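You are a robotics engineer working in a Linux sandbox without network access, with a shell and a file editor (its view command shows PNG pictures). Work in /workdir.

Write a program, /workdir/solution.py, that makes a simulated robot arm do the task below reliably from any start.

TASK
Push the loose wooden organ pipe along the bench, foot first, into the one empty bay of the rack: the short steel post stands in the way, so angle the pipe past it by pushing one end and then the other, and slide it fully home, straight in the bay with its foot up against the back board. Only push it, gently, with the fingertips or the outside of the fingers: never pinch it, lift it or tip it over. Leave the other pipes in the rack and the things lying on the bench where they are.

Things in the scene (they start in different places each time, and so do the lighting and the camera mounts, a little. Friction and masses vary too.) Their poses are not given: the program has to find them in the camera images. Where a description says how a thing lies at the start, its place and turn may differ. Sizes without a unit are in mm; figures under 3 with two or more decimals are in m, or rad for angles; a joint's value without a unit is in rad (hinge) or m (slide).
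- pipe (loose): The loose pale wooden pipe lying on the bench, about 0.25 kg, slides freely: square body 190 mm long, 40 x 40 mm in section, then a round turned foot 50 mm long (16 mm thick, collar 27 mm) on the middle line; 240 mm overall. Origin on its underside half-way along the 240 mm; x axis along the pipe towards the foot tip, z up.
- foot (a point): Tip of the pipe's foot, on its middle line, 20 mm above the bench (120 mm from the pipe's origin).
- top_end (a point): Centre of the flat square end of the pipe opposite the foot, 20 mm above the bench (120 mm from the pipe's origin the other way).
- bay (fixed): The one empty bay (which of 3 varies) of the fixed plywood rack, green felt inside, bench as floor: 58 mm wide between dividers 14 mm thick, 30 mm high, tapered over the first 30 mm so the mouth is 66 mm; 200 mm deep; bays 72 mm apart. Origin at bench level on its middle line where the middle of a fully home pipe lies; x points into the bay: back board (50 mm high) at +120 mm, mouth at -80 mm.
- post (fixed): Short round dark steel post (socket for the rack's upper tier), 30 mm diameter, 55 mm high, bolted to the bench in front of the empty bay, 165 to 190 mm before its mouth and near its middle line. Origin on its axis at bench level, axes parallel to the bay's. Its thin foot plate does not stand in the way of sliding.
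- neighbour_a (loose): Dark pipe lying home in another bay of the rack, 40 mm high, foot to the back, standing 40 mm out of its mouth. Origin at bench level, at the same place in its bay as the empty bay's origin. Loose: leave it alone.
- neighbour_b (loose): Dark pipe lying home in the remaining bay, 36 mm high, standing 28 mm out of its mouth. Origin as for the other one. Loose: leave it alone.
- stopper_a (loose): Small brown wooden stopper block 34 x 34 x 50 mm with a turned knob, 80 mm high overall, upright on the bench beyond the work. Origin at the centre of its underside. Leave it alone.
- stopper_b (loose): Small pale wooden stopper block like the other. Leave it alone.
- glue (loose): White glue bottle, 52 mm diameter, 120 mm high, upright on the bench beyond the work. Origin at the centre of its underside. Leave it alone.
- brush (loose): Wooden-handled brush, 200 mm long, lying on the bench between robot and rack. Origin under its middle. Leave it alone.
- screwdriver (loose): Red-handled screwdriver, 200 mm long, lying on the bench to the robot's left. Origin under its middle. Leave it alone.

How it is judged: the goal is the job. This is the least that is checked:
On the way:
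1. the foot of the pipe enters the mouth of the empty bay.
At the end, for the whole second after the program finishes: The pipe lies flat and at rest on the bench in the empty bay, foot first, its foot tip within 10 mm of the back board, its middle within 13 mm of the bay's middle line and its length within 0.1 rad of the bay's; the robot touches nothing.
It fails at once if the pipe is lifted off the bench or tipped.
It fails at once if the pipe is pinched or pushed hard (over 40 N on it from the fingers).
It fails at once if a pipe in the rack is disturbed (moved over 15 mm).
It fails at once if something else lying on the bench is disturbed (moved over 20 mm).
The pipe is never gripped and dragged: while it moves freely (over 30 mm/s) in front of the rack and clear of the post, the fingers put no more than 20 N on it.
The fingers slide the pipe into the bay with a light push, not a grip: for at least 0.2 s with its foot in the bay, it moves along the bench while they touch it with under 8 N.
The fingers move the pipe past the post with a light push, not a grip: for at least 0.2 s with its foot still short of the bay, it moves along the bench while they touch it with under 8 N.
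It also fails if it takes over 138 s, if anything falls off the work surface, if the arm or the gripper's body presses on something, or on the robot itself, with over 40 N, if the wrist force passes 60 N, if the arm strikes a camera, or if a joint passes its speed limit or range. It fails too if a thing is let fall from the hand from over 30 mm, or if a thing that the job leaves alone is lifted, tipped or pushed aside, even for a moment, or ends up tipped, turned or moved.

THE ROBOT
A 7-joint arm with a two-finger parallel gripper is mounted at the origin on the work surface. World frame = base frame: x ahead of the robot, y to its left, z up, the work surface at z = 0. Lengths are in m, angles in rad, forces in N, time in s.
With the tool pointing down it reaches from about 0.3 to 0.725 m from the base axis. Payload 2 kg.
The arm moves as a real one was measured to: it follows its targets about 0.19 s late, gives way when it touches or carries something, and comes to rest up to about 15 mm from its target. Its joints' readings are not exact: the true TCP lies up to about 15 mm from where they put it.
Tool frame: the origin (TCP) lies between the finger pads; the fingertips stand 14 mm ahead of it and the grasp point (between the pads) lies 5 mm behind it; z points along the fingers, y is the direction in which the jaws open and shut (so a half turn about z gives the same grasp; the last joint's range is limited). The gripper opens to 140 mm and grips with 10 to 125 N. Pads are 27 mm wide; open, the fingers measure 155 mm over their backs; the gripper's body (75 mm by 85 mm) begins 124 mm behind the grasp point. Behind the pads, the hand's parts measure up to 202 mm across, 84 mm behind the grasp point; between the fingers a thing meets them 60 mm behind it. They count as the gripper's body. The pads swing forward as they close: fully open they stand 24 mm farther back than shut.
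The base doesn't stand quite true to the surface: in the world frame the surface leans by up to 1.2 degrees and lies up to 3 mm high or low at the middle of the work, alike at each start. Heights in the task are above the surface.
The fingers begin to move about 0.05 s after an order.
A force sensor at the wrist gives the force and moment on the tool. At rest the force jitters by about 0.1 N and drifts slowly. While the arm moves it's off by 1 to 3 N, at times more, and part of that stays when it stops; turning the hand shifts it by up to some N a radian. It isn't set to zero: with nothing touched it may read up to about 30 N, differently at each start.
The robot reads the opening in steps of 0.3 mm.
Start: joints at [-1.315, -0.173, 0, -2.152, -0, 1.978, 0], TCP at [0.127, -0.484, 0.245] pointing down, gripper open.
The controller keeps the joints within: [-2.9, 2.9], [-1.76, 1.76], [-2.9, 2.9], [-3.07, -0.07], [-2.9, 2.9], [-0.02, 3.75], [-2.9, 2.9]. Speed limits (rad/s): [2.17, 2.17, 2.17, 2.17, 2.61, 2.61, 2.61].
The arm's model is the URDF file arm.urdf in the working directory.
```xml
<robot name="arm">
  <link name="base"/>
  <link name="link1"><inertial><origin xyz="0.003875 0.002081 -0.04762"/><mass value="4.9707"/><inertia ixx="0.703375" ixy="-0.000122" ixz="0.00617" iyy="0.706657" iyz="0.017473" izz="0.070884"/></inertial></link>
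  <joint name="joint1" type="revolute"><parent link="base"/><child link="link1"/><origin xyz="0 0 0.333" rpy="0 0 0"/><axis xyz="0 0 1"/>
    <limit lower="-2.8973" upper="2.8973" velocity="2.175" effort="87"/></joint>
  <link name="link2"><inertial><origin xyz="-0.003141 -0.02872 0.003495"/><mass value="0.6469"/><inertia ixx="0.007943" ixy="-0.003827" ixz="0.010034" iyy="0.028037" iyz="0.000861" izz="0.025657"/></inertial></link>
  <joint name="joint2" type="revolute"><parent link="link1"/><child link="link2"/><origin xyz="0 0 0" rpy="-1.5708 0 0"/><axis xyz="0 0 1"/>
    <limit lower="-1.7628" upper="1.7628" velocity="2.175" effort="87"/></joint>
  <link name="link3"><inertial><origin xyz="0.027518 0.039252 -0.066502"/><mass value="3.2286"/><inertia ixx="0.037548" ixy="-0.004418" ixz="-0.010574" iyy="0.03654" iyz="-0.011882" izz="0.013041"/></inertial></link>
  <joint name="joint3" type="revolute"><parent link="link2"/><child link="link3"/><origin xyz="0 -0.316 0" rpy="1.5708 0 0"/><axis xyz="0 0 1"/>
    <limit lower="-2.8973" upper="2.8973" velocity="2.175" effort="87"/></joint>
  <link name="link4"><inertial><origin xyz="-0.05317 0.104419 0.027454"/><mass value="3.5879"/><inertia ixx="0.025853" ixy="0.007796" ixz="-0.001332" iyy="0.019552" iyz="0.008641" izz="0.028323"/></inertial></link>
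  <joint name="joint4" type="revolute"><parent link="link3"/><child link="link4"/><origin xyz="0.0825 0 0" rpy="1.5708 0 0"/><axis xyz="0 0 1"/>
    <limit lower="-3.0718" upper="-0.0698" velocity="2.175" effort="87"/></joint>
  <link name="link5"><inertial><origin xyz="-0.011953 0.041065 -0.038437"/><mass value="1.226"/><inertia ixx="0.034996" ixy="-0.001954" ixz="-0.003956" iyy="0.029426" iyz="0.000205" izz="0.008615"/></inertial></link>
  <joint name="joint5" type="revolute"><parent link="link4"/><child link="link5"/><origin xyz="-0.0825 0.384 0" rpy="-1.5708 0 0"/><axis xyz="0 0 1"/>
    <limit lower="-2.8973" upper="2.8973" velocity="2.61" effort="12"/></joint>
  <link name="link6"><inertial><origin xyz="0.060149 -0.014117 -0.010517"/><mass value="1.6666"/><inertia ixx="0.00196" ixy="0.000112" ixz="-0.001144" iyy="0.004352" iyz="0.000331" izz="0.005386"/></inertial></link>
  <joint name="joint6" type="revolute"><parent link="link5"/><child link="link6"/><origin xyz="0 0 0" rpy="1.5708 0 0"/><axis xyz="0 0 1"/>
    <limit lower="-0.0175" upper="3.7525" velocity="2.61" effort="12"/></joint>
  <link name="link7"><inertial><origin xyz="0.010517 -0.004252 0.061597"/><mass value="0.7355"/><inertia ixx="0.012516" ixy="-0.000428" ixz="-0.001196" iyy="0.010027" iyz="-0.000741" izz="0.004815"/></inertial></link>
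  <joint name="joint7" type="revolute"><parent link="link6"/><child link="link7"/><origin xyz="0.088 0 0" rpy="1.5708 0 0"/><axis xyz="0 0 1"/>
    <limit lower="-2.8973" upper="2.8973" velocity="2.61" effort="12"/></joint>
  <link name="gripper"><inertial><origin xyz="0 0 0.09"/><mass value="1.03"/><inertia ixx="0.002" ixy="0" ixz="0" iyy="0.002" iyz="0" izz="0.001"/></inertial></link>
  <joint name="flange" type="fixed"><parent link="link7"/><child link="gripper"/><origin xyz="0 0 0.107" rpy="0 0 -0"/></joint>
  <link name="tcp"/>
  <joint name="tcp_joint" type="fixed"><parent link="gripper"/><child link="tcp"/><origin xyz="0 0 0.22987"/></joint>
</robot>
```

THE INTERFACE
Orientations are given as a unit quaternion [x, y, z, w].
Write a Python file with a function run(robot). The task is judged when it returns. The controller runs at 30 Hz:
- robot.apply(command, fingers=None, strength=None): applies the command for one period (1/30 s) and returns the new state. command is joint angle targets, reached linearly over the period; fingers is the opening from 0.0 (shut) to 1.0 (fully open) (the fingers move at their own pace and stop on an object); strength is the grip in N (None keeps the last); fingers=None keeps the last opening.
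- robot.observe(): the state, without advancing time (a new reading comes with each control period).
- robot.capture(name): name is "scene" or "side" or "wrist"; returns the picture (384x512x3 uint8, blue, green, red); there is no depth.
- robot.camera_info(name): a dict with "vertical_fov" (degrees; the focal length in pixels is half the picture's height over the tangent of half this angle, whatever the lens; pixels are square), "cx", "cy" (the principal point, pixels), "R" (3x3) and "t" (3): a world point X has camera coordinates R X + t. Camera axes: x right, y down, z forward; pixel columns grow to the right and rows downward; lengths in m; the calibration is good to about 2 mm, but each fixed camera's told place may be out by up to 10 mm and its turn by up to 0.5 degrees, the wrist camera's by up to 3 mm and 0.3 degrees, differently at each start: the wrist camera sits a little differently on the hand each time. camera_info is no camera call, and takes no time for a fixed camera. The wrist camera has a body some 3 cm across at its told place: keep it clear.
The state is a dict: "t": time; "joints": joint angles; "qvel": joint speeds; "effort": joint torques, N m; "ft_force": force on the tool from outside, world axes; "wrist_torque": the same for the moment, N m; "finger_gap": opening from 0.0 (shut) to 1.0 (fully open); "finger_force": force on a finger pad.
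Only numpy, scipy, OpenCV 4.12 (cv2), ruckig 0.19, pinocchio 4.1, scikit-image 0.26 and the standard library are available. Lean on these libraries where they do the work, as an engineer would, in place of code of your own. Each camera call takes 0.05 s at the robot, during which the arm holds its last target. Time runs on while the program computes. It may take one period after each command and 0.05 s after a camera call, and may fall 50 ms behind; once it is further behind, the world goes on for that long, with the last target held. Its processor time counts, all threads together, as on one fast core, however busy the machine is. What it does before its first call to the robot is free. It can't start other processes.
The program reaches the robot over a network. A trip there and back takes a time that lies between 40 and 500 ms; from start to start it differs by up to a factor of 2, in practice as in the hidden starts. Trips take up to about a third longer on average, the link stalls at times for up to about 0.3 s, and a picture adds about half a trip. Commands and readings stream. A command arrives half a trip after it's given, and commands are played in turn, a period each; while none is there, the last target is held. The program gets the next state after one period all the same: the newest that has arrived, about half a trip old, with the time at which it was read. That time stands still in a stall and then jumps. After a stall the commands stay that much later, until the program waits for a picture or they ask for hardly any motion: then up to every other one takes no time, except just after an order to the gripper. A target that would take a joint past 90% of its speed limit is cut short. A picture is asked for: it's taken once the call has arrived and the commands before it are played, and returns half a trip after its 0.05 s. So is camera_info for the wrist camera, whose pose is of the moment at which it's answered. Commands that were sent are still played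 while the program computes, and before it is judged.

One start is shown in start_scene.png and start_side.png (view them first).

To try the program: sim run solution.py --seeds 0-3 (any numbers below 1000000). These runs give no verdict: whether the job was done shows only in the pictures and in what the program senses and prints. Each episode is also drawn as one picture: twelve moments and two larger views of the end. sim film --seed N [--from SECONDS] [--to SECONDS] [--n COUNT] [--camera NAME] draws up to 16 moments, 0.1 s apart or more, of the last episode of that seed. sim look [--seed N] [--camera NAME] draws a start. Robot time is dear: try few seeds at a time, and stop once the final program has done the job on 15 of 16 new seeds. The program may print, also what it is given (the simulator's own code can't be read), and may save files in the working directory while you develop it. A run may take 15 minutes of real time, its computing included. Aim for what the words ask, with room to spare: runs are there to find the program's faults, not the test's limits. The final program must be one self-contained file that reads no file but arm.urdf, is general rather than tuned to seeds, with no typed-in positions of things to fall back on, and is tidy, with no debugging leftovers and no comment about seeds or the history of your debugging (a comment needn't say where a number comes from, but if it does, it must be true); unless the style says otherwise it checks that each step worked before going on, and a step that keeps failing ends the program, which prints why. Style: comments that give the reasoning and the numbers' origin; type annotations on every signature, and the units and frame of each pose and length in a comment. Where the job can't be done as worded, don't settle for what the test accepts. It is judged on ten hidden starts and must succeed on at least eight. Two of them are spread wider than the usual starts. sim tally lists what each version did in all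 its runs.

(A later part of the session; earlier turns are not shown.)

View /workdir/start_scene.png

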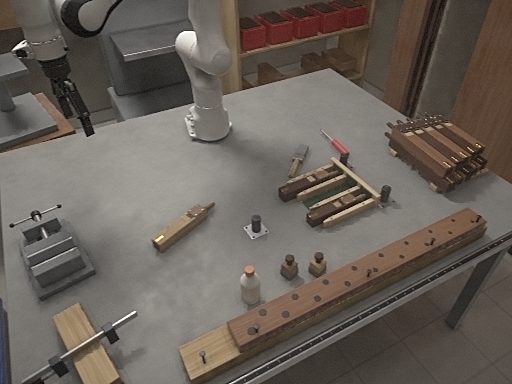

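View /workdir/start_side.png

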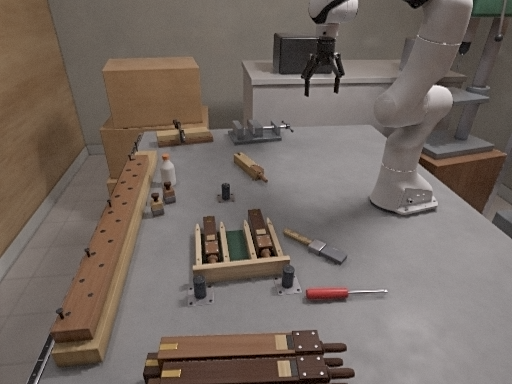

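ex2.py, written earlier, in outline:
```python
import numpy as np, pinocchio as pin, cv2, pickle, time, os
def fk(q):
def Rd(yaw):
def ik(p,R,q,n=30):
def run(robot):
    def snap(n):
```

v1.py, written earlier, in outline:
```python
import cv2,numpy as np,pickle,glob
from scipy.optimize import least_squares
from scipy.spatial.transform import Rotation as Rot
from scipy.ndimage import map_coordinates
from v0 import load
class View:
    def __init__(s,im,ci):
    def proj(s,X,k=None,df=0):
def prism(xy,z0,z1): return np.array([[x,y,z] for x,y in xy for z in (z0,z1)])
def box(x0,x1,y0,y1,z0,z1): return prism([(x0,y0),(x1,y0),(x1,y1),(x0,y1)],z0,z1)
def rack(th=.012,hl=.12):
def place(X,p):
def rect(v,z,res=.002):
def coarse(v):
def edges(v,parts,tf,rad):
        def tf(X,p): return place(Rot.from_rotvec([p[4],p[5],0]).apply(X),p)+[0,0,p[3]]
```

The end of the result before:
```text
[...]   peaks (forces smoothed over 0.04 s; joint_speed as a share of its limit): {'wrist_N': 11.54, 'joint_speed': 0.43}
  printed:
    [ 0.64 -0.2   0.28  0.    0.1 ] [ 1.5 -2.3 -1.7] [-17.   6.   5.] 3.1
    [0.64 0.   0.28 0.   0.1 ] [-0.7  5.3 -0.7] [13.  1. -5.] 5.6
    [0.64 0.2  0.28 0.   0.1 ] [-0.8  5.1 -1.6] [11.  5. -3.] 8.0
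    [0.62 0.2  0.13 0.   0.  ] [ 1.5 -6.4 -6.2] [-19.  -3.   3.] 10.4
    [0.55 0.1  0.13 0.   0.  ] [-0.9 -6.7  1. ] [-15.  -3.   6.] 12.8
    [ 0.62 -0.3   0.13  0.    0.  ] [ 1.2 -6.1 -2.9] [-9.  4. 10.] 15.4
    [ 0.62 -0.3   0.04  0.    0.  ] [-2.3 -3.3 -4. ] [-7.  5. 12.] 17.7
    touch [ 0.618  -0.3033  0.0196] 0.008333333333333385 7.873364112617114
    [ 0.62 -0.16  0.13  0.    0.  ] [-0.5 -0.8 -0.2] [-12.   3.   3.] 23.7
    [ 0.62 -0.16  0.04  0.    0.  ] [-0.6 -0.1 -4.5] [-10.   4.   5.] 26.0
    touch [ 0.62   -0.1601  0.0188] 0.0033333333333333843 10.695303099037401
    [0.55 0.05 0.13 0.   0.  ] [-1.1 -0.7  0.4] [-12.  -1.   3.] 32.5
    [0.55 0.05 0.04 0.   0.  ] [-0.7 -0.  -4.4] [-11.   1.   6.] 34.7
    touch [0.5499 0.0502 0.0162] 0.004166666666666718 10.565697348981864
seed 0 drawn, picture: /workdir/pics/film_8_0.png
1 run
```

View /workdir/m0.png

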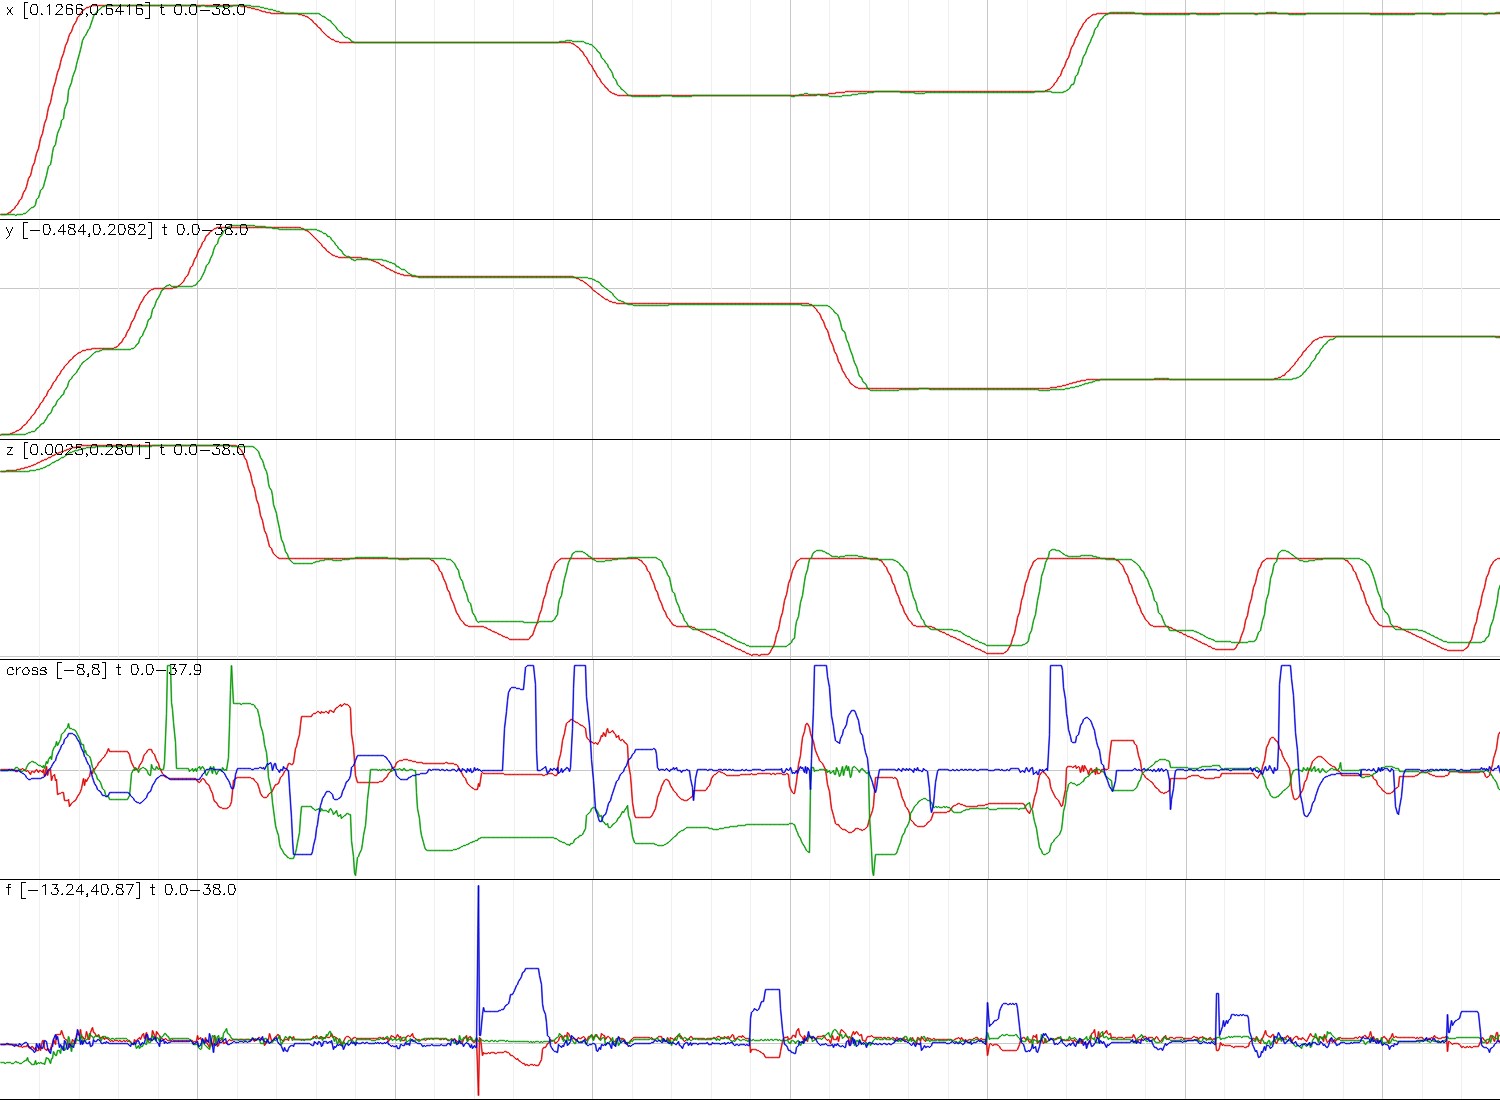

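```bash
cd /workdir; python3 -c "
import cv2,numpy as np,pickle,glob
R=[]
for k,f in enumerate(sorted(glob.glob('d/ex3*'))):
  o=pickle.load(open(f,'rb'))[0]
  R.append(np.hstack([o[i][1] for i in (0,1,2,3)]))
  R.append(np.hstack([o[i][1] for i in ((6,12,17,18) if k==0 else (6,8,9,12))]))
cv2.imwrite(f'm0.png',np.vstack(R))
from ex2 import fk
from v1 import View
x=o[0];v=View(x[1],x[2]);T=fk(x[3]['joints']);print(v.proj(np.array([T.act(np.array([-.0135,y,.014])) for y in(-.0075,0,.0075)])))
"
```

View /workdir/m0.png

```text
[[291.78 208.49]
 [282.91 208.48]
 [274.04 208.48]]
```

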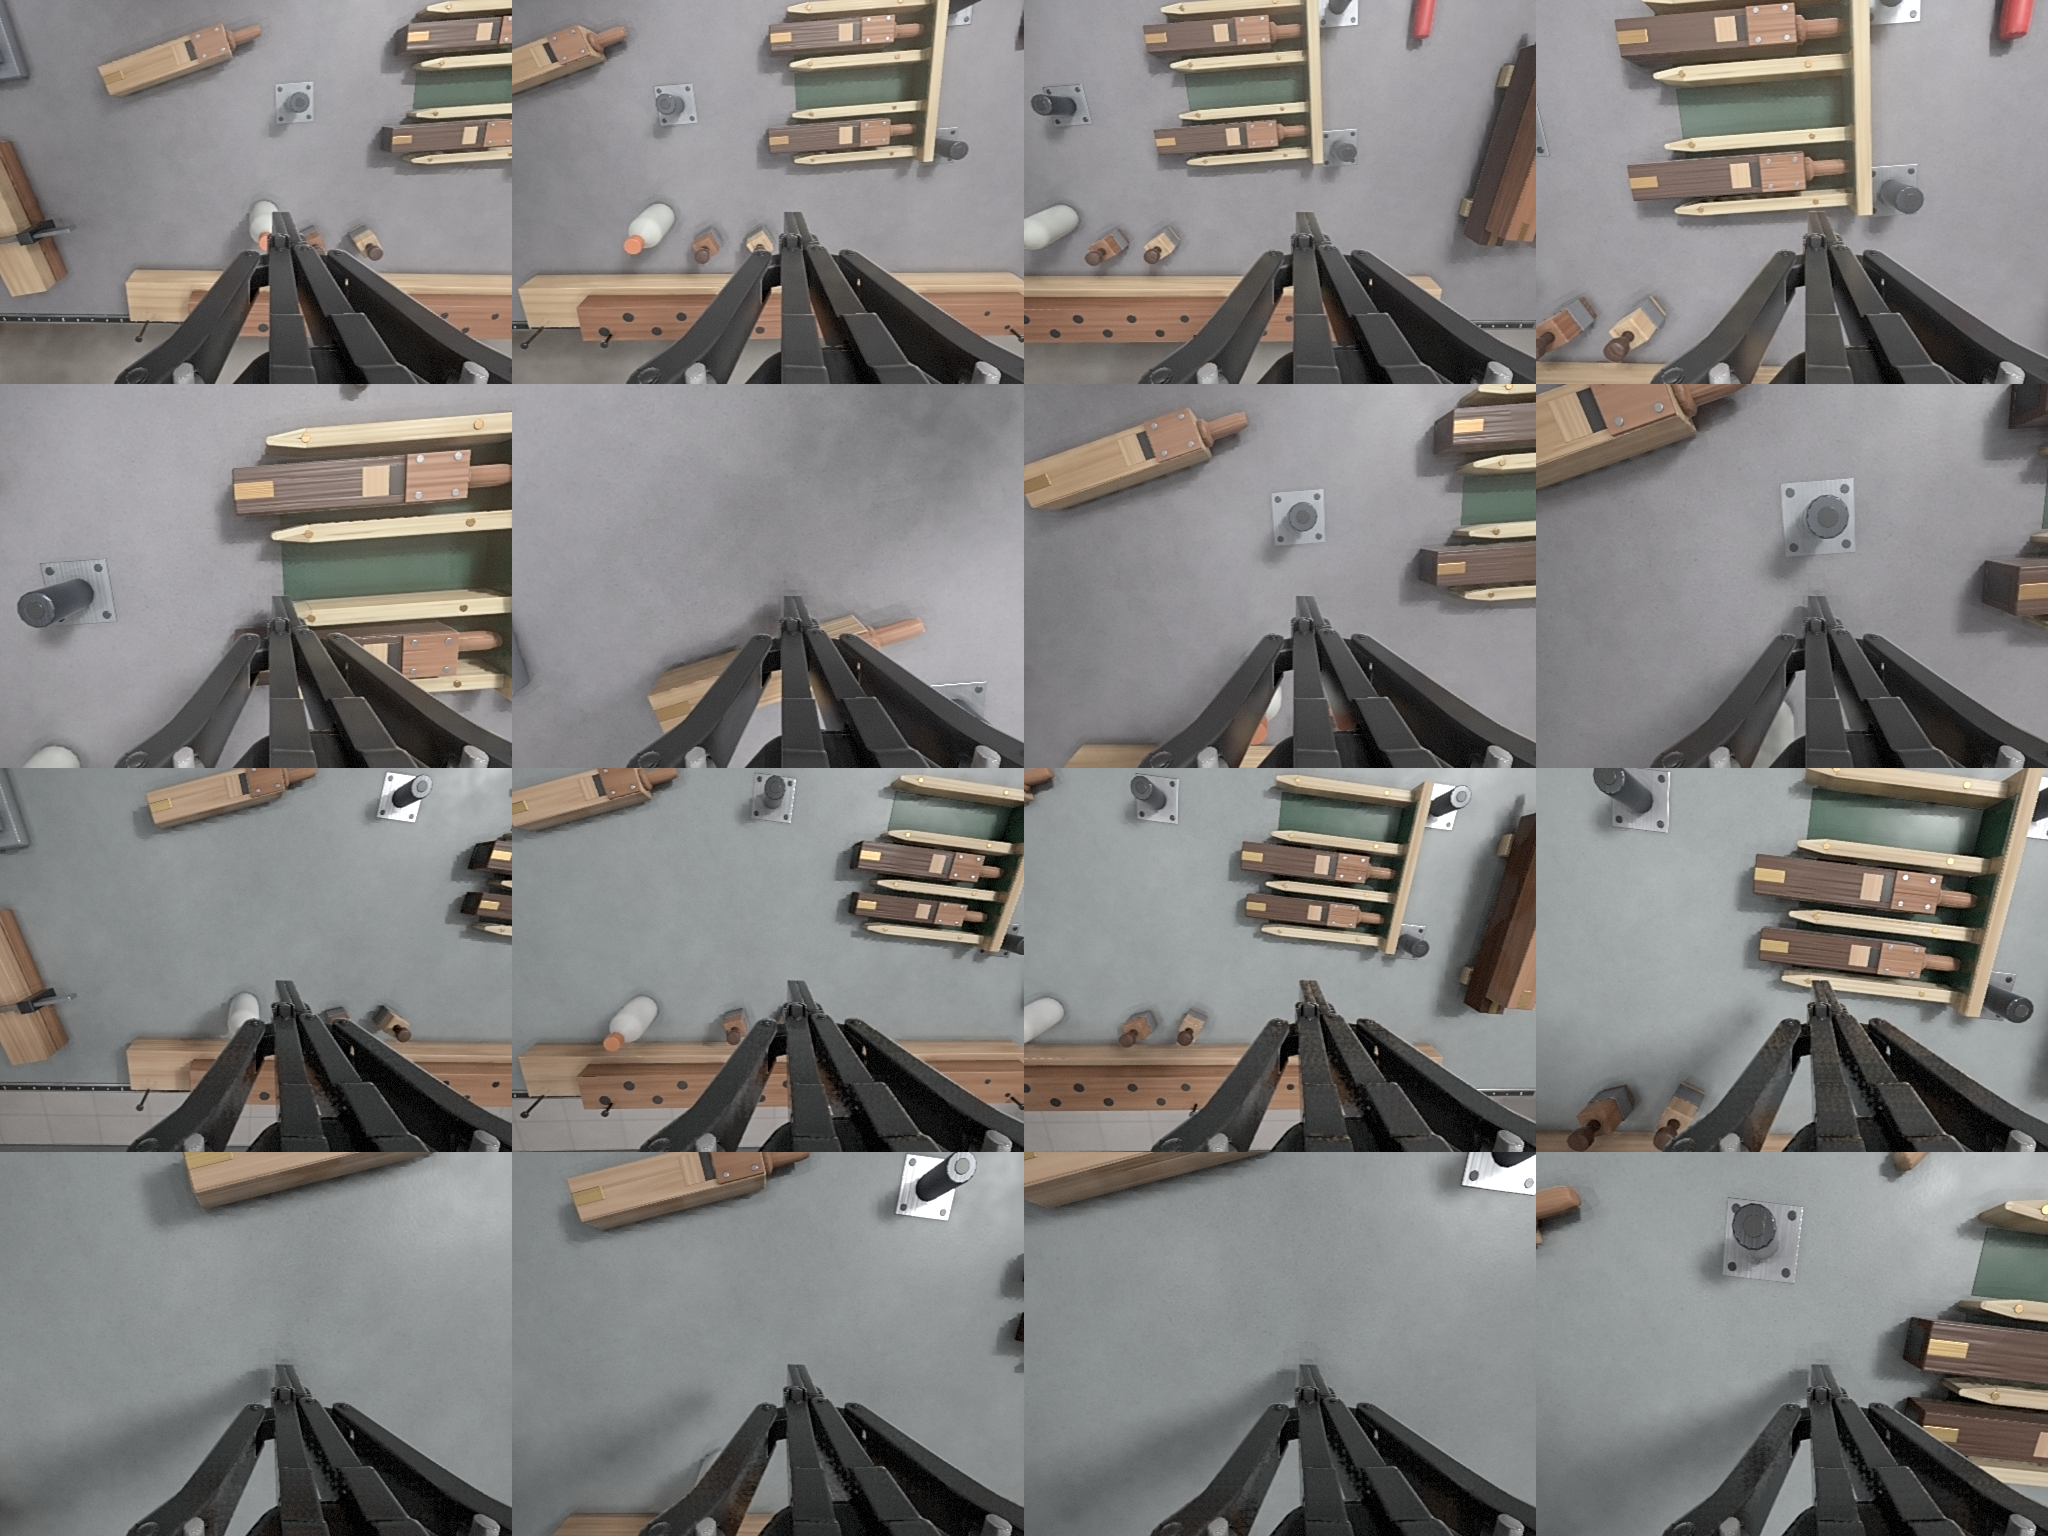

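```bash
cd /workdir; cat > solution.py <<'E'
"""Push a loose organ pipe past a post and home into the empty bay of a rack.

The fingers stay shut throughout and act as one blade, so nothing can be pinched.

1. Survey the bench with the wrist camera: rack, empty bay, post, pipe, clutter.
2. Nudge one end of the pipe sideways, then the other, until it lies on a slanted
   line that passes the post and leads into the bay.
3. Push its top end along that line in short strokes, looking and steering after
   each, and straighten it once the top end is past the post.
4. Seat it against the back board, withdraw and check the result.

Units are m, rad, N and s; image positions are in pixels (column, row).
Frames: "world" is the robot's base frame. The "work" frame has z = 0 on the bench;
it starts out nearly on the world frame and becomes the empty bay's frame once that
is found (x into the bay, origin at the middle of a pipe that is home).
A planar pose is (x, y, heading). A hand pose is (x, y, fingertip height, yaw of the
tool's x axis) with the tool pointing straight at the bench.
"""
from collections.abc import Callable
from dataclasses import dataclass
from typing import Any

import cv2
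import numpy as np
import pinocchio as pin
from ruckig import InputParameter, Ruckig, Trajectory
from scipy.ndimage import map_coordinates
from scipy.optimize import least_squares

Array = np.ndarray

# Sizes from the task, m. Pipe frame: x towards the foot, origin half-way along.
TOP_END, SHOULDER, FOOT_TIP = -0.120, 0.070, 0.120
PIPE_HALF, FOOT_RADIUS = 0.020, 0.008
# Bay frame.
MOUTH, BACK_BOARD, BAY_PITCH = -0.080, 0.120, 0.072
POST_RADIUS, POST_HEIGHT = 0.015, 0.055
GLUE_RADIUS, GLUE_HEIGHT = 0.026, 0.120
# Tool frame: half sizes of the shut fingers along x and y, and their tip along z.
BLADE_X, BLADE_Y, TIP = 0.0135, 0.0075, 0.014

PERIOD = 1 / 30
# Fingertip heights above the bench, m.
PUSH_HEIGHT = 0.012    # below the pipe's middle, so a push does not tip it
TRAVEL_HEIGHT = 0.150  # clears the tallest thing, the glue bottle
SURVEY_HEIGHT = 0.340
# Distance of the hand from the base axis, m. The arm's model stretches out at 0.79
# at travel height, a little beyond the reach quoted in the task.
REACH = (0.30, 0.75)


class Failure(Exception):
    """A step did not work; the message says why."""


# ------------------------------------------------------------------------ geometry

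def place(points: Array, pose: Array) -> Array:
    """Put (n, 2 or 3) local points at planar poses (..., 3); gives (..., n, 2 or 3), m."""
    x, y, heading = (np.asarray(pose)[..., i, None] for i in range(3))
    c, s = np.cos(heading), np.sin(heading)
    out = [x + c * points[:, 0] - s * points[:, 1], y + s * points[:, 0] + c * points[:, 1]]
    if points.shape[1] == 3:
        out.append(np.broadcast_to(points[:, 2], out[0].shape))
    return np.stack(out, axis=-1)


def shifted(pose: Array, ahead: float | Array, left: float | Array = 0.0) -> Array:
    """Planar poses (..., 3) moved along their own axes by the given lengths, m."""
    c, s = np.cos(pose[..., 2]), np.sin(pose[..., 2])
    return pose + np.stack([c * ahead - s * left, s * ahead + c * left, 0 * c], axis=-1)


def relative(pose: Array, frame: Array) -> Array:
    """Planar poses (..., 3) expressed in the frame of another planar pose."""
    d = pose - frame
    c, s = np.cos(frame[2]), np.sin(frame[2])
    return np.stack([c * d[..., 0] + s * d[..., 1], c * d[..., 1] - s * d[..., 0], d[..., 2]], axis=-1)


def to_se3(pose: Array, height: float = 0.0) -> pin.SE3:
    """The rigid transform of a planar pose raised by `height`, m."""
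    return pin.SE3(pin.rpy.rpyToMatrix(0, 0, pose[2]), np.array([pose[0], pose[1], height]))


def rectangle(x0: float, x1: float, y0: float, y1: float) -> Array:
    """Corners (4, 2) of an axis-parallel rectangle, m."""
    return np.array([(x0, y0), (x1, y0), (x1, y1), (x0, y1)])


def prism(outline: Array, z0: float, z1: float) -> Array:
    """Vertices (n, 3) of an outline drawn up from height z0 to z1, m."""
    return np.array([(x, y, z) for x, y in outline for z in (z0, z1)])


def turned(x0: float, x1: float, radius: float) -> Array:
    """Vertices (n, 3) of a cylinder on the pipe's middle line, pipe frame, m."""
    angles = np.arange(12) * np.pi / 6
    return np.array([(x, radius * np.cos(a), PIPE_HALF + radius * np.sin(a))
                     for x in (x0, x1) for a in angles])


def divider(y: float) -> Array:
    """Vertices of the tapered divider whose middle is at y, rack frame, m."""
    half = [(MOUTH, 0.003), (MOUTH + 0.030, 0.007), (BACK_BOARD, 0.007)]
    return prism(np.array([(x, y + s * w) for x, w in half for s in (-1, 1)]), 0.0, 0.030)


# Convex parts of the things that are fitted to pictures.
PIPE_PARTS = [prism(rectangle(TOP_END, SHOULDER, -PIPE_HALF, PIPE_HALF), 0.0, 2 * PIPE_HALF),
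              turned(SHOULDER, FOOT_TIP, FOOT_RADIUS)]
# The rack frame is the middle bay's. Only the back board's top shows as bare wood, as
# its face is felted; its thickness and length were measured in wrist pictures.
RACK_PARTS = [divider(k * BAY_PITCH) for k in (-1.5, -0.5, 0.5, 1.5)] + [
    prism(rectangle(BACK_BOARD, BACK_BOARD + 0.016, -0.123, 0.123), 0.049, 0.050)]


@dataclass
class Grid:
    """A top-down raster of the work frame: rows run along x, columns along y."""
    low: tuple[float, float]   # m
    high: tuple[float, float]  # m
    step: float                # m

    def points(self, height: float = 0.0) -> Array:
        """Work-frame positions (rows, columns, 3) of the cells at a height, m."""
        x, y = (np.arange(a, b + self.step / 2, self.step) for a, b in zip(self.low, self.high))
        return np.stack(np.broadcast_arrays(x[:, None], y, height), axis=-1)

    def cells(self, points: Array) -> Array:
        """Fractional (row, column) of work-frame points (..., 2 or 3), m."""
        return (points[..., :2] - self.low) / self.step

    def draw(self, parts: list[Array]) -> Array:
        """A 0/1 raster of the footprints of convex parts given in the work frame, m."""
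        raster = np.zeros(self.points().shape[:2], np.uint8)
        for part in parts:
            hull = cv2.convexHull(np.round(16 * self.cells(part)[:, ::-1]).astype(np.int32))
            cv2.fillConvexPoly(raster, hull, 1, shift=4)
        return raster

    def peak(self, score: Array) -> Array:
        """Work-frame (x, y) of the highest cell of a raster, m."""
        return self.low + self.step * np.array(np.unravel_index(score.argmax(), score.shape))


# -------------------------------------------------------------------------- vision

LENS_K1 = -0.04  # barrel distortion, fitted to wrist pictures of the rack
IMAGE_SHAPE = (384, 512)
# Where the shut fingers show in the wrist picture, traced with a margin for the mount.
HAND_OUTLINE = np.array([(269, 206), (299, 206), (314, 240), (345, 243), (512, 356), (512, 384),
                         (100, 384), (243, 245), (265, 240)], np.int32)
IN_SIGHT = cv2.fillPoly(np.pad(np.ones(np.subtract(IMAGE_SHAPE, 6), np.float32), 3), [HAND_OUTLINE], 0)


class View:
    """A wrist picture with its camera's pose in the work frame."""

    def __init__(self, image: Array, camera: pin.SE3, info: dict[str, Any]) -> None:
        self.camera = camera
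        self.focal = IMAGE_SHAPE[0] / 2 / np.tan(np.radians(info["vertical_fov"]) / 2)
        self.centre = np.array([info["cx"], info["cy"]])
        blue, green, red = cv2.split(image.astype(np.float32))
        # The bench is grey, so colour differences ignore its shadows and glare. It fills
        # most of the picture, so the median is the tint of the light.
        self.yellow, self.warm, self.red = (
            c - np.median(c[::4, ::4]) for c in (np.minimum(red, green) - blue, red - blue, red - green))
        self.grey = (blue + green + red) / 3

    def project(self, points: Array) -> Array:
        """Pixels (..., 2) of work-frame points (..., 3), m."""
        local = (points - self.camera.translation) @ self.camera.rotation
        ray = local[..., :2] / local[..., 2:]
        # The cap keeps points far outside the picture from folding back into it.
        radius2 = np.minimum((ray ** 2).sum(axis=-1, keepdims=True), 2.0)
        return self.centre + self.focal * ray * (1 + LENS_K1 * radius2)

    def sample(self, channel: Array, points: Array) -> Array:
        """A channel at work-frame points (rows, columns, 3); NaN where out of sight."""
        pixels = self.project(points).astype(np.float32)
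        seen = cv2.remap(IN_SIGHT, pixels, None, cv2.INTER_NEAREST) > 0
        return np.where(seen, cv2.remap(channel, pixels, None, cv2.INTER_LINEAR), np.nan)


def mosaic(views: list[View], channel: Callable[[View], Array], points: Array) -> tuple[Array, Array]:
    """Mean of a channel at work-frame points over the views that see each, and their count."""
    stack = np.array([view.sample(channel(view), points) for view in views])
    count = np.isfinite(stack).sum(axis=0)
    return (np.nansum(stack, axis=0) / np.maximum(count, 1)).astype(np.float32), count


def match_shape(views: list[View], parts: list[Array], grid: Grid, headings: Array,
                allowed: Array | float = 1.0) -> Array:
    """Rough planar pose (work frame) of a pale wooden shape, among the allowed cells."""
    wood = mosaic(views, lambda v: np.clip(v.yellow / 25, 0, 1), grid.points(0.030))[0]
    stamp = Grid((-0.2, -0.2), (0.2, 0.2), grid.step)
    best_score, best_pose = -np.inf, np.zeros(3)
    for heading in headings:
        shape = stamp.draw([place(part, np.array([0, 0, heading])) for part in parts]).astype(np.float32)
        # A negative rim makes broad boards score nothing.
        rim = cv2.dilate(shape, np.ones((7, 7))) - shape
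        score = allowed * cv2.filter2D(wood, -1, shape / shape.sum() - rim / rim.sum())
        if score.max() > best_score:
            best_score, best_pose = score.max(), np.r_[grid.peak(score), heading]
    return best_pose


def outline_samples(view: View, parts: list[Array], pose: Array,
                    others: list[Array]) -> tuple[Array, Array]:
    """Points (n, 3; model frame, m) on a model's free outline, and its normals in the picture.

    `others` are work-frame parts that hide the outline or blur into it.
    """
    hulls = [view.project(place(part, pose)).astype(np.float32) for part in parts]
    points, normals = [], []
    for part, pixels in zip(parts, hulls):
        order = cv2.convexHull(pixels, returnPoints=False)[:, 0]
        for a, b in zip(order, np.roll(order, -1)):
            along = pixels[b] - pixels[a]
            length = np.linalg.norm(along)
            for share in np.arange(1.5, length - 1, 3) / max(length, 1):
                points.append(part[a] + share * (part[b] - part[a]))
                normals.append((along[1] / length, -along[0] / length))
    points, normals = np.array(points), np.array(normals)
    free = IN_SIGHT.copy()
    for pixels in hulls + [view.project(part) for part in others]:
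        cv2.fillConvexPoly(free, cv2.convexHull(np.round(pixels).astype(np.int32)), 0)
    pixels = view.project(place(points, pose))
    keep = np.ones(len(points), bool)
    for mask, offset in ((IN_SIGHT, -2), (free, 3), (free, 5)):
        keep &= map_coordinates(mask, (pixels + offset * normals).T[::-1], order=0) > 0
    return points[keep], normals[keep]


def find_edges(view: View, pixels: Array, normals: Array, radius: int) -> tuple[Array, Array]:
    """Where wood ends along each normal within `radius` pixels, and whether it does."""
    offsets = np.arange(-radius - 1.5, radius + 1.6, 0.25)
    probes = (pixels[:, None] + offsets[:, None] * normals[:, None]).T[::-1]
    profile = map_coordinates(view.yellow, probes, order=1, mode="nearest")
    fall = profile[:-12] - profile[12:]
    best = fall.argmax(axis=0)
    found = (fall.max(axis=0) > 5) & (best > 0) & (best < len(fall) - 1)
    return pixels + offsets[6 + best, None] * normals, found


def fit_outline(views: list[View], parts: list[Array], guess: Array, radii: tuple[int, ...],
                others: list[Array]) -> tuple[Array, float]:
    """Planar pose (work frame) that lays a model's outline on the edges of wood.

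    Also gives the share of the outline in sight that agrees within 2 pixels. A weak pull
    towards the guess settles whatever the part in sight leaves open.
    """
    pose, agreement = guess, 0.0
    for radius in radii:
        matches, expected = [], 0
        for view in views:
            points, normals = outline_samples(view, parts, pose, others)
            edges, found = find_edges(view, view.project(place(points, pose)), normals, radius)
            matches.append((view, points[found], normals[found], edges[found]))
            expected += len(points)
        if sum(len(match[1]) for match in matches) < 10:
            return guess, 0.0

        def misfit(trial: Array) -> Array:
            gaps = [((v.project(place(p, trial)) - e) * n).sum(axis=1) for v, p, n, e in matches]
            return np.concatenate([*gaps, (trial - guess) / (0.003, 0.003, 0.03)])

        fit = least_squares(misfit, pose, loss="soft_l1", x_scale=(0.001, 0.001, 0.01), ftol=1e-4)
        pose, agreement = fit.x, (np.abs(fit.fun[:-3]) < 2).sum() / expected
    return pose, agreement


def find_rack(views: list[View]) -> Array:
    """Planar pose (work frame) of the rack's middle bay, searched for over the arm's reach."""
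    grid = Grid((0.2, -0.6), (0.9, 0.6), 0.005)
    rough = match_shape(views, RACK_PARTS, grid, np.arange(-np.pi, np.pi, 0.06))
    return refine_rack(views, rough)


def refine_rack(views: list[View], guess: Array) -> Array:
    """Planar pose (work frame) of the rack's middle bay, from a guess within a few mm."""
    pose, agreement = fit_outline(views, RACK_PARTS, guess, (6, 4, 3), [])
    if agreement < 0.5:
        raise Failure(f"cannot find the rack (only {agreement:.0%} of its outline fits)")
    return pose


def find_empty_bay(views: list[View], rack: Array) -> float:
    """Offset (m) of the empty bay along the rack's y axis: it shows green, the others brown."""
    offsets = BAY_PITCH * np.array([-1, 0, 1])
    strips = np.array([place(np.array([(x, y, 0.015) for x in np.linspace(-0.05, 0.05, 20)]), rack)
                       for y in offsets])
    redness = mosaic(views, lambda v: v.red, strips)[0].mean(axis=1)
    emptiest, runner_up = np.sort(redness)[:2]
    if emptiest > 0 or runner_up - emptiest < 8:
        raise Failure(f"cannot tell which bay is empty (redness {redness.round()})")
    return offsets[redness.argmin()]


def find_post(views: list[View]) -> Array:
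    """Bay-frame (x, y) of the post, m, from the rims of its top and of its foot plate.

    Steel shows lighter or darker than the bench as the light falls, so only the strength
    of the edges is used.
    """
    plate_half = 0.030  # measured in wrist pictures
    grid = Grid((MOUTH - 0.245, -0.08), (MOUTH - 0.110, 0.08), 0.001)
    stamp = Grid((-0.035, -0.035), (0.035, 0.035), grid.step).points()[..., :2]

    def edge_strength(view: View) -> Array:
        slopes = [cv2.Sobel(np.log(view.grey + 10), -1, *order) for order in ((1, 0), (0, 1))]
        return np.tanh(cv2.magnitude(*slopes))

    score = 0.0
    for height, off_rim in ((POST_HEIGHT, np.linalg.norm(stamp, axis=-1) - POST_RADIUS),
                            (0.001, np.abs(stamp).max(axis=-1) - plate_half)):
        rim, around = (np.exp(-(off_rim / width) ** 2) for width in (0.001, 0.004))
        edges = mosaic(views, edge_strength, grid.points(height))[0]
        score = score + cv2.filter2D(edges, -1, rim / rim.sum() - around / around.sum())
    # The task puts it 165 to 190 mm before the mouth, near the middle line; allow for more.
    x, y, _ = np.moveaxis(grid.points(), -1, 0)
    score = score * (np.abs(x - (MOUTH - 0.178)) < 0.032) * (np.abs(y) < 0.045)
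    if score.max() < 0.08:
        raise Failure(f"cannot find the post (edge contrast {score.max():.2f})")
    return grid.peak(score)


def find_pipe(views: list[View], others: list[Array]) -> Array:
    """Planar pose (bay frame) of the pipe, searched for anywhere in front of the rack."""
    grid = Grid((-0.85, -0.35), (0.0, 0.35), 0.004)
    in_front = grid.points()[..., 0] < MOUTH - 0.08
    rough = match_shape(views, PIPE_PARTS, grid, np.arange(-1.5, 1.5, 0.06), in_front)
    pose, agreement = fit_outline(views, PIPE_PARTS, rough, (8, 5, 3), others)
    if agreement < 0.6:
        raise Failure(f"cannot find the pipe (only {agreement:.0%} of its outline fits)")
    return pose


def find_clutter(views: list[View], grid: Grid, known: list[Array]) -> Array:
    """A 0/1 raster (bay frame) of the things on the bench other than the known footprints."""
    taken = np.zeros(grid.points().shape[:2], bool)
    # A place is taken if it looks coloured in every view that sees it: at the height of
    # the tools' handles, or at that of the stopper blocks' tops.
    for height in (0.010, 0.045):
        share, _ = mosaic(views, lambda v: np.float32(v.warm > 14), grid.points(height))
        taken |= share > 0.8
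    # Parallax smears the known things by up to some 20 mm.
    smear = 2 * round(0.022 / grid.step) + 1
    taken &= cv2.dilate(grid.draw(known), np.ones((smear, smear))) == 0
    clutter = cv2.morphologyEx(taken.astype(np.uint8), cv2.MORPH_OPEN, np.ones((2, 2)))
    # The white bottle hardly shows on the grey bench, but its bright orange cap does.
    orange, count = mosaic(views, lambda v: np.minimum(v.red, 3 * v.yellow),
                           grid.points(GLUE_HEIGHT - 0.005))
    orange = cv2.blur(orange * (count >= 2), (3, 3))
    if orange.max() > 45:
        clutter[np.linalg.norm(grid.points()[..., :2] - grid.peak(orange), axis=-1) < GLUE_RADIUS] = 1
    return clutter
E
cat > t1.py <<'E'
import sys,pickle,glob,time,numpy as np,cv2,pinocchio as pin
import solution as S
from solution import *
np.set_printoptions(linewidth=170,suppress=True,precision=1)
P=np.array([[.4197,-.0541,.0136],[.4274,-.333,.0152],[.6197,-.2999,.0197],[.6198,-.1601,.0189],[.5499,.0502,.0162]])
A=np.c_[P[:,:2],np.ones(5)];c=np.linalg.lstsq(A,P[:,2]-.014,rcond=None)[0];print(c*1e3,(A@c+.014-P[:,2])*1e3)
B=pin.SE3(pin.rpy.rpyToMatrix(c[1],-c[0],0),np.array([0,0,c[2]]))
S.LENS_K1=float(sys.argv[1]);verbose=len(sys.argv)>2
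tot=[]
for f in sorted(glob.glob('d/ex[13]*'))+sorted(glob.glob('d/ex2*')):
    o=pickle.load(open(f,'rb'));o=o[0] if isinstance(o,tuple) else o
    o=[x for x in o if x[0]=='wrist' and (x[3]['finger_gap']<.1 or 'ex2' in f)]
    V=[View(x[1],B.inverse()*pin.SE3(np.array(x[2]['R']),np.array(x[2]['t'])).inverse(),x[2]) for x in o]
    t=time.process_time()
    try:
        rack=find_rack(V[:3]);off=find_empty_bay(V[:3],rack);bay=shifted(rack,0,off)
        for v in V: v.camera=to_se3(bay).inverse()*v.camera
        rack0=np.array([0,-off,0]);oth=[place(p,rack0) for p in RACK_PARTS]
        post=find_post(V[:5]);pipe=find_pipe(V[:3],oth)
    except Failure as e: print(f,e);continue
    print(f,bay*1e3,off,'post',post*1e3,'pipe',pipe*1e3,round(time.process_time()-t,2))
    for v,x in zip(V,o):
        r,a=fit_outline([v],RACK_PARTS,rack0,(6,4,3),[]);p,b=fit_outline([v],PIPE_PARTS,pipe,(8,5,3),oth)
        try: po=(find_post([v])-post)*1e3
        except Failure: po=None
        if a>.6: tot.append(((r-rack0)*1e3)[:2])
        if b>.6: tot.append(((p-pipe)*1e3)[:2])
        if verbose: print('   ',v.camera.translation*1e3,'rack',(r-rack0)*1e3,round(a,2),'pipe',(p-pipe)*1e3,round(b,2),'post',po)
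print(len(tot),np.mean(np.abs(tot),0)*10)
E
python3 t1.py -0.04 v; for k in 0 -0.02 -0.06 -0.08; do python3 t1.py $k | tail -1; done
```

```text
[ 24.   -5.1 -10.8] [-0.  0. -0.  0. -0.]
d/ex1_1799216894654.pkl [ 523.4  107.9 1640.3] 0.0 post [-274.   -7.] pipe [-446.4   71.   235.3] 0.36
    [-323.7  119.4  455.9] rack [-8.2  3.  10.1] 0.79 pipe [-0.1 -0.2  2.1] 0.95 post [-2.  4.]
    [-80.2  89.6 457.5] rack [-1.2 -0.5  8.3] 0.91 pipe [  0.2   1.7 -24.4] 1.0 post [2. 0.]
    [117.   87.  457.6] rack [ 2.1 -0.7  2.6] 0.89 pipe [0. 0. 0.] 0.0 post [14.  3.]
    [-23.7  91.  359.4] rack [ 1.7  1.4 11.9] 0.82 pipe [0. 0. 0.] 0.0 post [-1.  0.]
    [-272.6  118.3  358.7] rack [-3.8  3.9 15. ] 0.64 pipe [-6.8 -2.3  1.7] 0.88 post [ 2. 18.]
    [-174.2   56.   357.6] rack [-3.6  7.3 15.7] 0.66 pipe [0. 0. 0.] 0.0 post [3. 6.]
d/ex1_1799216894812.pkl [ 466.8  262.1 1462.5] 0.072 post [-265.   -2.] pipe [-526.7  -28.4  334.9] 0.36
    [-486.9  -12.7  455.9] rack [  1.1  -5.7 -87.2] 0.55 pipe [ 0.1 -0.5  8.1] 0.97 post [-7.  1.]
    [-242.     1.1  457.5] rack [0.2 0.1 2.1] 0.67 pipe [  1.6   1.  -15.8] 1.0 post [-1. -1.]
    [-47.4  33.4 457.6] rack [-2.8  0.2 -2.9] 0.87 pipe [-5.1  0.7 12.2] 1.0 post [0. 0.]
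    [-186.6   12.5  359.4] rack [5.6 2.8 3. ] 0.6 pipe [ 0.1  1.5 -4.2] 0.96 post [2. 1.]
    [-436.4   -4.8  358.7] rack [ -0.7  -1.1 -23.9] 0.52 pipe [-0.7 -1.2  6.1] 0.91 post [-4.  2.]
    [-328.6  -48.6  357.6] rack [0. 0. 0.] 0.0 pipe [0.9 2.6 5.9] 0.96 post [-5.  3.]
d/ex3_1799217373065.pkl [ 521.8  106.9 1636.1] 0.0 post [-273.   -8.] pipe [-444.5   71.5  238.3] 0.36
    [-334.    -9.7  476.8] rack [-8.2  4.1 30.6] 0.67 pipe [ 0.  -0.8 -5.8] 0.92 post [-1.  1.]
    [-131.6  -19.8  477.7] rack [-1.3 -0.1  5. ] 0.75 pipe [ -1.2   3.1 -17.6] 0.8 post [2. 0.]
    [ 67.9 -33.4 478.3] rack [ 1.1 -0.6  2.6] 0.78 pipe [0. 0. 0.] 0.0 post [-5.  5.]
    [ 63.  -31.1 332.5] rack [2.7 1.3 8.5] 0.78 pipe [0. 0. 0.] 0.0 post None
    [-33.6  47.8 341.1] rack [ 3.1  0.6 15.7] 0.76 pipe [0. 0. 0.] 0.0 post [0. 0.]
    [-92.7  49.6 339.6] rack [ 4.2  1.  15. ] 0.7 pipe [-1.2 -1.2 -1.6] 0.98 post [3. 0.]
    [-91.8  52.4 256.3] rack [-0.   2.6 14.3] 0.63 pipe [0. 0. 0.] 0.0 post [1. 1.]
    [-91.8  52.6 256. ] rack [ 0.   2.7 13.6] 0.63 pipe [0. 0. 0.] 0.0 post [1. 1.]
    [-173.7  189.3  344.2] rack [-2.5 -0.1  0.3] 0.58 pipe [ 3.1 -7.9 15.9] 1.0 post [19. 25.]
    [-173.1  188.3  249. ] rack [ 1.2  2.  10.4] 0.58 pipe [ 2.1 -8.3 18.5] 0.97 post None
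    [-172.9  188.6  226.1] rack [1.2 2.4 7.8] 0.64 pipe [ 1.3 -8.7 20.9] 0.93 post None
    [-456.1  192.5  339.7] rack [0. 0. 0.] 0.0 pipe [ 2.3 -2.3 20.3] 0.95 post [2. 3.]
    [-452.4  197.5  247.2] rack [0. 0. 0.] 0.0 pipe [ 2.8 -2.9 25.8] 0.9 post None
    [-452.2  197.9  226.4] rack [0. 0. 0.] 0.0 pipe [ 2.4 -3.2 27.1] 0.93 post None
    [-432.8   -1.2  335.1] rack [0. 0. 0.] 0.0 pipe [ 3.1 -0.7  8.1] 0.95 post [1. 5.]
    [-430.8    3.6  242.4] rack [0. 0. 0.] 0.0 pipe [ 3.7 -0.6  3.3] 0.91 post [5. 6.]
    [-430.7    4.   226.5] rack [0. 0. 0.] 0.0 pipe [ 3.9 -0.4  0.5] 0.9 post [2. 7.]
    [-291.7   -7.5  337.3] rack [-4.4  4.5 20.6] 0.68 pipe [ 3.7  0.1 -6.7] 0.82 post [2. 2.]
    [-291.2   -5.3  243.2] rack [ 0.2  4.1 -6.6] 0.61 pipe [  4.9   1.1 -10.7] 0.77 post [4. 3.]
    [-291.    -4.8  226.3] rack [0. 0. 0.] 0.0 pipe [  6.    1.9 -16.8] 0.85 post [4. 3.]
d/ex3_1799217395997.pkl [ 464.7  257.4 1461.9] 0.072 post [-262.   -1.] pipe [-522.7  -27.1  330.4] 0.37
    [-470.8 -140.7  476.8] rack [ -8.6   2.  -12.8] 0.59 pipe [ 0.1 -0.8  1.9] 0.95 post [-4.  3.]
    [-269.7 -115.4  477.8] rack [-0.5  1.5  8. ] 0.55 pipe [  0.5   2.5 -20.7] 0.67 post [-1. -2.]
    [-70.8 -94.4 478.3] rack [-0.1 -0.4 -3.4] 0.79 pipe [-8.8  6.1 10.2] 1.0 post [-1.  1.]
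    [-76.1 -92.9 332.8] rack [3.8 2.3 4.6] 0.59 pipe [0. 0. 0.] 0.0 post [0. 4.]
    [-184.8  -32.   341. ] rack [-2.7  2.  -2. ] 0.55 pipe [ 0.5  0.6 -1.4] 0.98 post [ 4. -2.]
    [-575.2 -148.9  333.8] rack [0. 0. 0.] 0.0 pipe [ 4.5  0.5 22.9] 0.92 post None
    [-573.3 -143.   242.7] rack [0. 0. 0.] 0.0 pipe [ 5.6  2.  24.4] 0.96 post None
    [-573.1 -142.5  226.2] rack [0. 0. 0.] 0.0 pipe [ 5.9  2.4 25.3] 0.98 post None
    [-429.9 -131.   337.2] rack [0. 0. 0.] 0.0 pipe [-1.5 -0.7 -7.6] 0.85 post [-1.  3.]
    [-429.5 -128.7  243. ] rack [0. 0. 0.] 0.0 pipe [-0.9 -0.4 -9.7] 1.0 post [0. 2.]
    [-429.4 -128.2  226.1] rack [0. 0. 0.] 0.0 pipe [ -2.7  -0.7 -20.6] 1.0 post [0. 3.]
    [-228.9  -37.1  340.3] rack [ -3.5   1.2 -21. ] 0.55 pipe [2.2 0.  0. ] 0.84 post [ 2. -2.]
    [-228.3  -35.7  245.7] rack [ -6.2   0.6 -86.4] 0.38 pipe [1.7 2.2 5.8] 0.83 post [4. 0.]
    [-228.2  -35.1  226.1] rack [ -3.1   0.2 -95.7] 0.33 pipe [ 2.4  1.1 26.7] 1.0 post [4. 1.]
d/ex2_1799217089672.pkl cannot find the rack (only 46% of its outline fits)
d/ex2_1799217100281.pkl [ 648.9  183.5 1573.3] -0.072 post [-263.    6.] pipe [-365.5   89.9  513.6] 0.36
    [-405.6  202.   454.8] rack [-10.5   1.9 -22.6] 0.58 pipe [-0.   1.2 10.2] 0.89 post [-8. 38.]
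    [-211.1  190.2  456.9] rack [0.5 0.  3.2] 0.66 pipe [-2.1 -2.6 -2.5] 0.94 post [0. 0.]
    [-13.  201.2 457.3] rack [-0.5 -0.5 -1.8] 0.78 pipe [ -0.4   1.4 -16.6] 0.99 post [-1. -3.]
    [-58.8 126.1 358.5] rack [0.6 2.8 0.4] 0.71 pipe [  0.2   4.4 -18.3] 0.85 post [0. 0.]
    [-308.6  121.8  355.3] rack [ -4.4   3.1 -12.6] 0.63 pipe [2.  1.7 3. ] 0.92 post [2. 2.]
d/ex2_1799217110016.pkl [ 564.7  177.8 1472.4] 0.0 post [-251.   -6.] pipe [-348.1  -86.3   67.4] 0.36
    [-409.9   76.9  454.8] rack [-9.8  3.7  7.7] 0.71 pipe [-0.4  3.5  6.7] 1.0 post [-8.  1.]
    [-215.3   84.7  456.9] rack [-0.4  0.   7.5] 0.7 pipe [-0.6  0.3  6.3] 0.87 post [-1. -1.]
    [-19.3 115.7 457.3] rack [ 0.2 -1.   1. ] 0.93 pipe [ 1.6 -1.6 10.8] 0.99 post [ 1. -1.]
    [-57.2  36.3 358.5] rack [-0.3  2.2  7.9] 0.77 pipe [3.4 1.7 9.7] 1.0 post [1. 1.]
    [-305.4    6.9  355.3] rack [-7.7  4.2  4. ] 0.71 pipe [2.1 4.3 6. ] 0.96 post [-3.  1.]
d/ex2_1799217120033.pkl [ 488.9  226.2 1537.6] 0.072 post [-274.   12.] pipe [-430.5  -95.8  817.6] 0.37
    [-449.9   26.   454.8] rack [-11.5   1.3 -45.9] 0.62 pipe [ 0.6 -0.2 14.7] 0.94 post [-4.  2.]
    [-255.1   21.2  456.9] rack [0.9 0.2 7.7] 0.61 pipe [ -3.4  -4.4 -12.5] 0.93 post [ 0. -1.]
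    [-57.5  39.3 457.3] rack [-1.1 -0.5 -3.8] 0.88 pipe [ -3.8   1.1 -24.5] 0.91 post [2. 0.]
    [-100.7  -37.5  358.5] rack [ 1.4  2.  -5.2] 0.52 pipe [ -3.3   4.8 -15.9] 0.98 post [2. 4.]
    [-350.2  -50.4  355.3] rack [ -0.1   0.4 -47.8] 0.45 pipe [ 0.6  0.1 -1.3] 0.9 post [0. 2.]
85 [25.  20.2]
93 [27.7 19.8]
85 [24.2 16.7]
31 [27.6 20.7]
24 [35.2 23.4]
```

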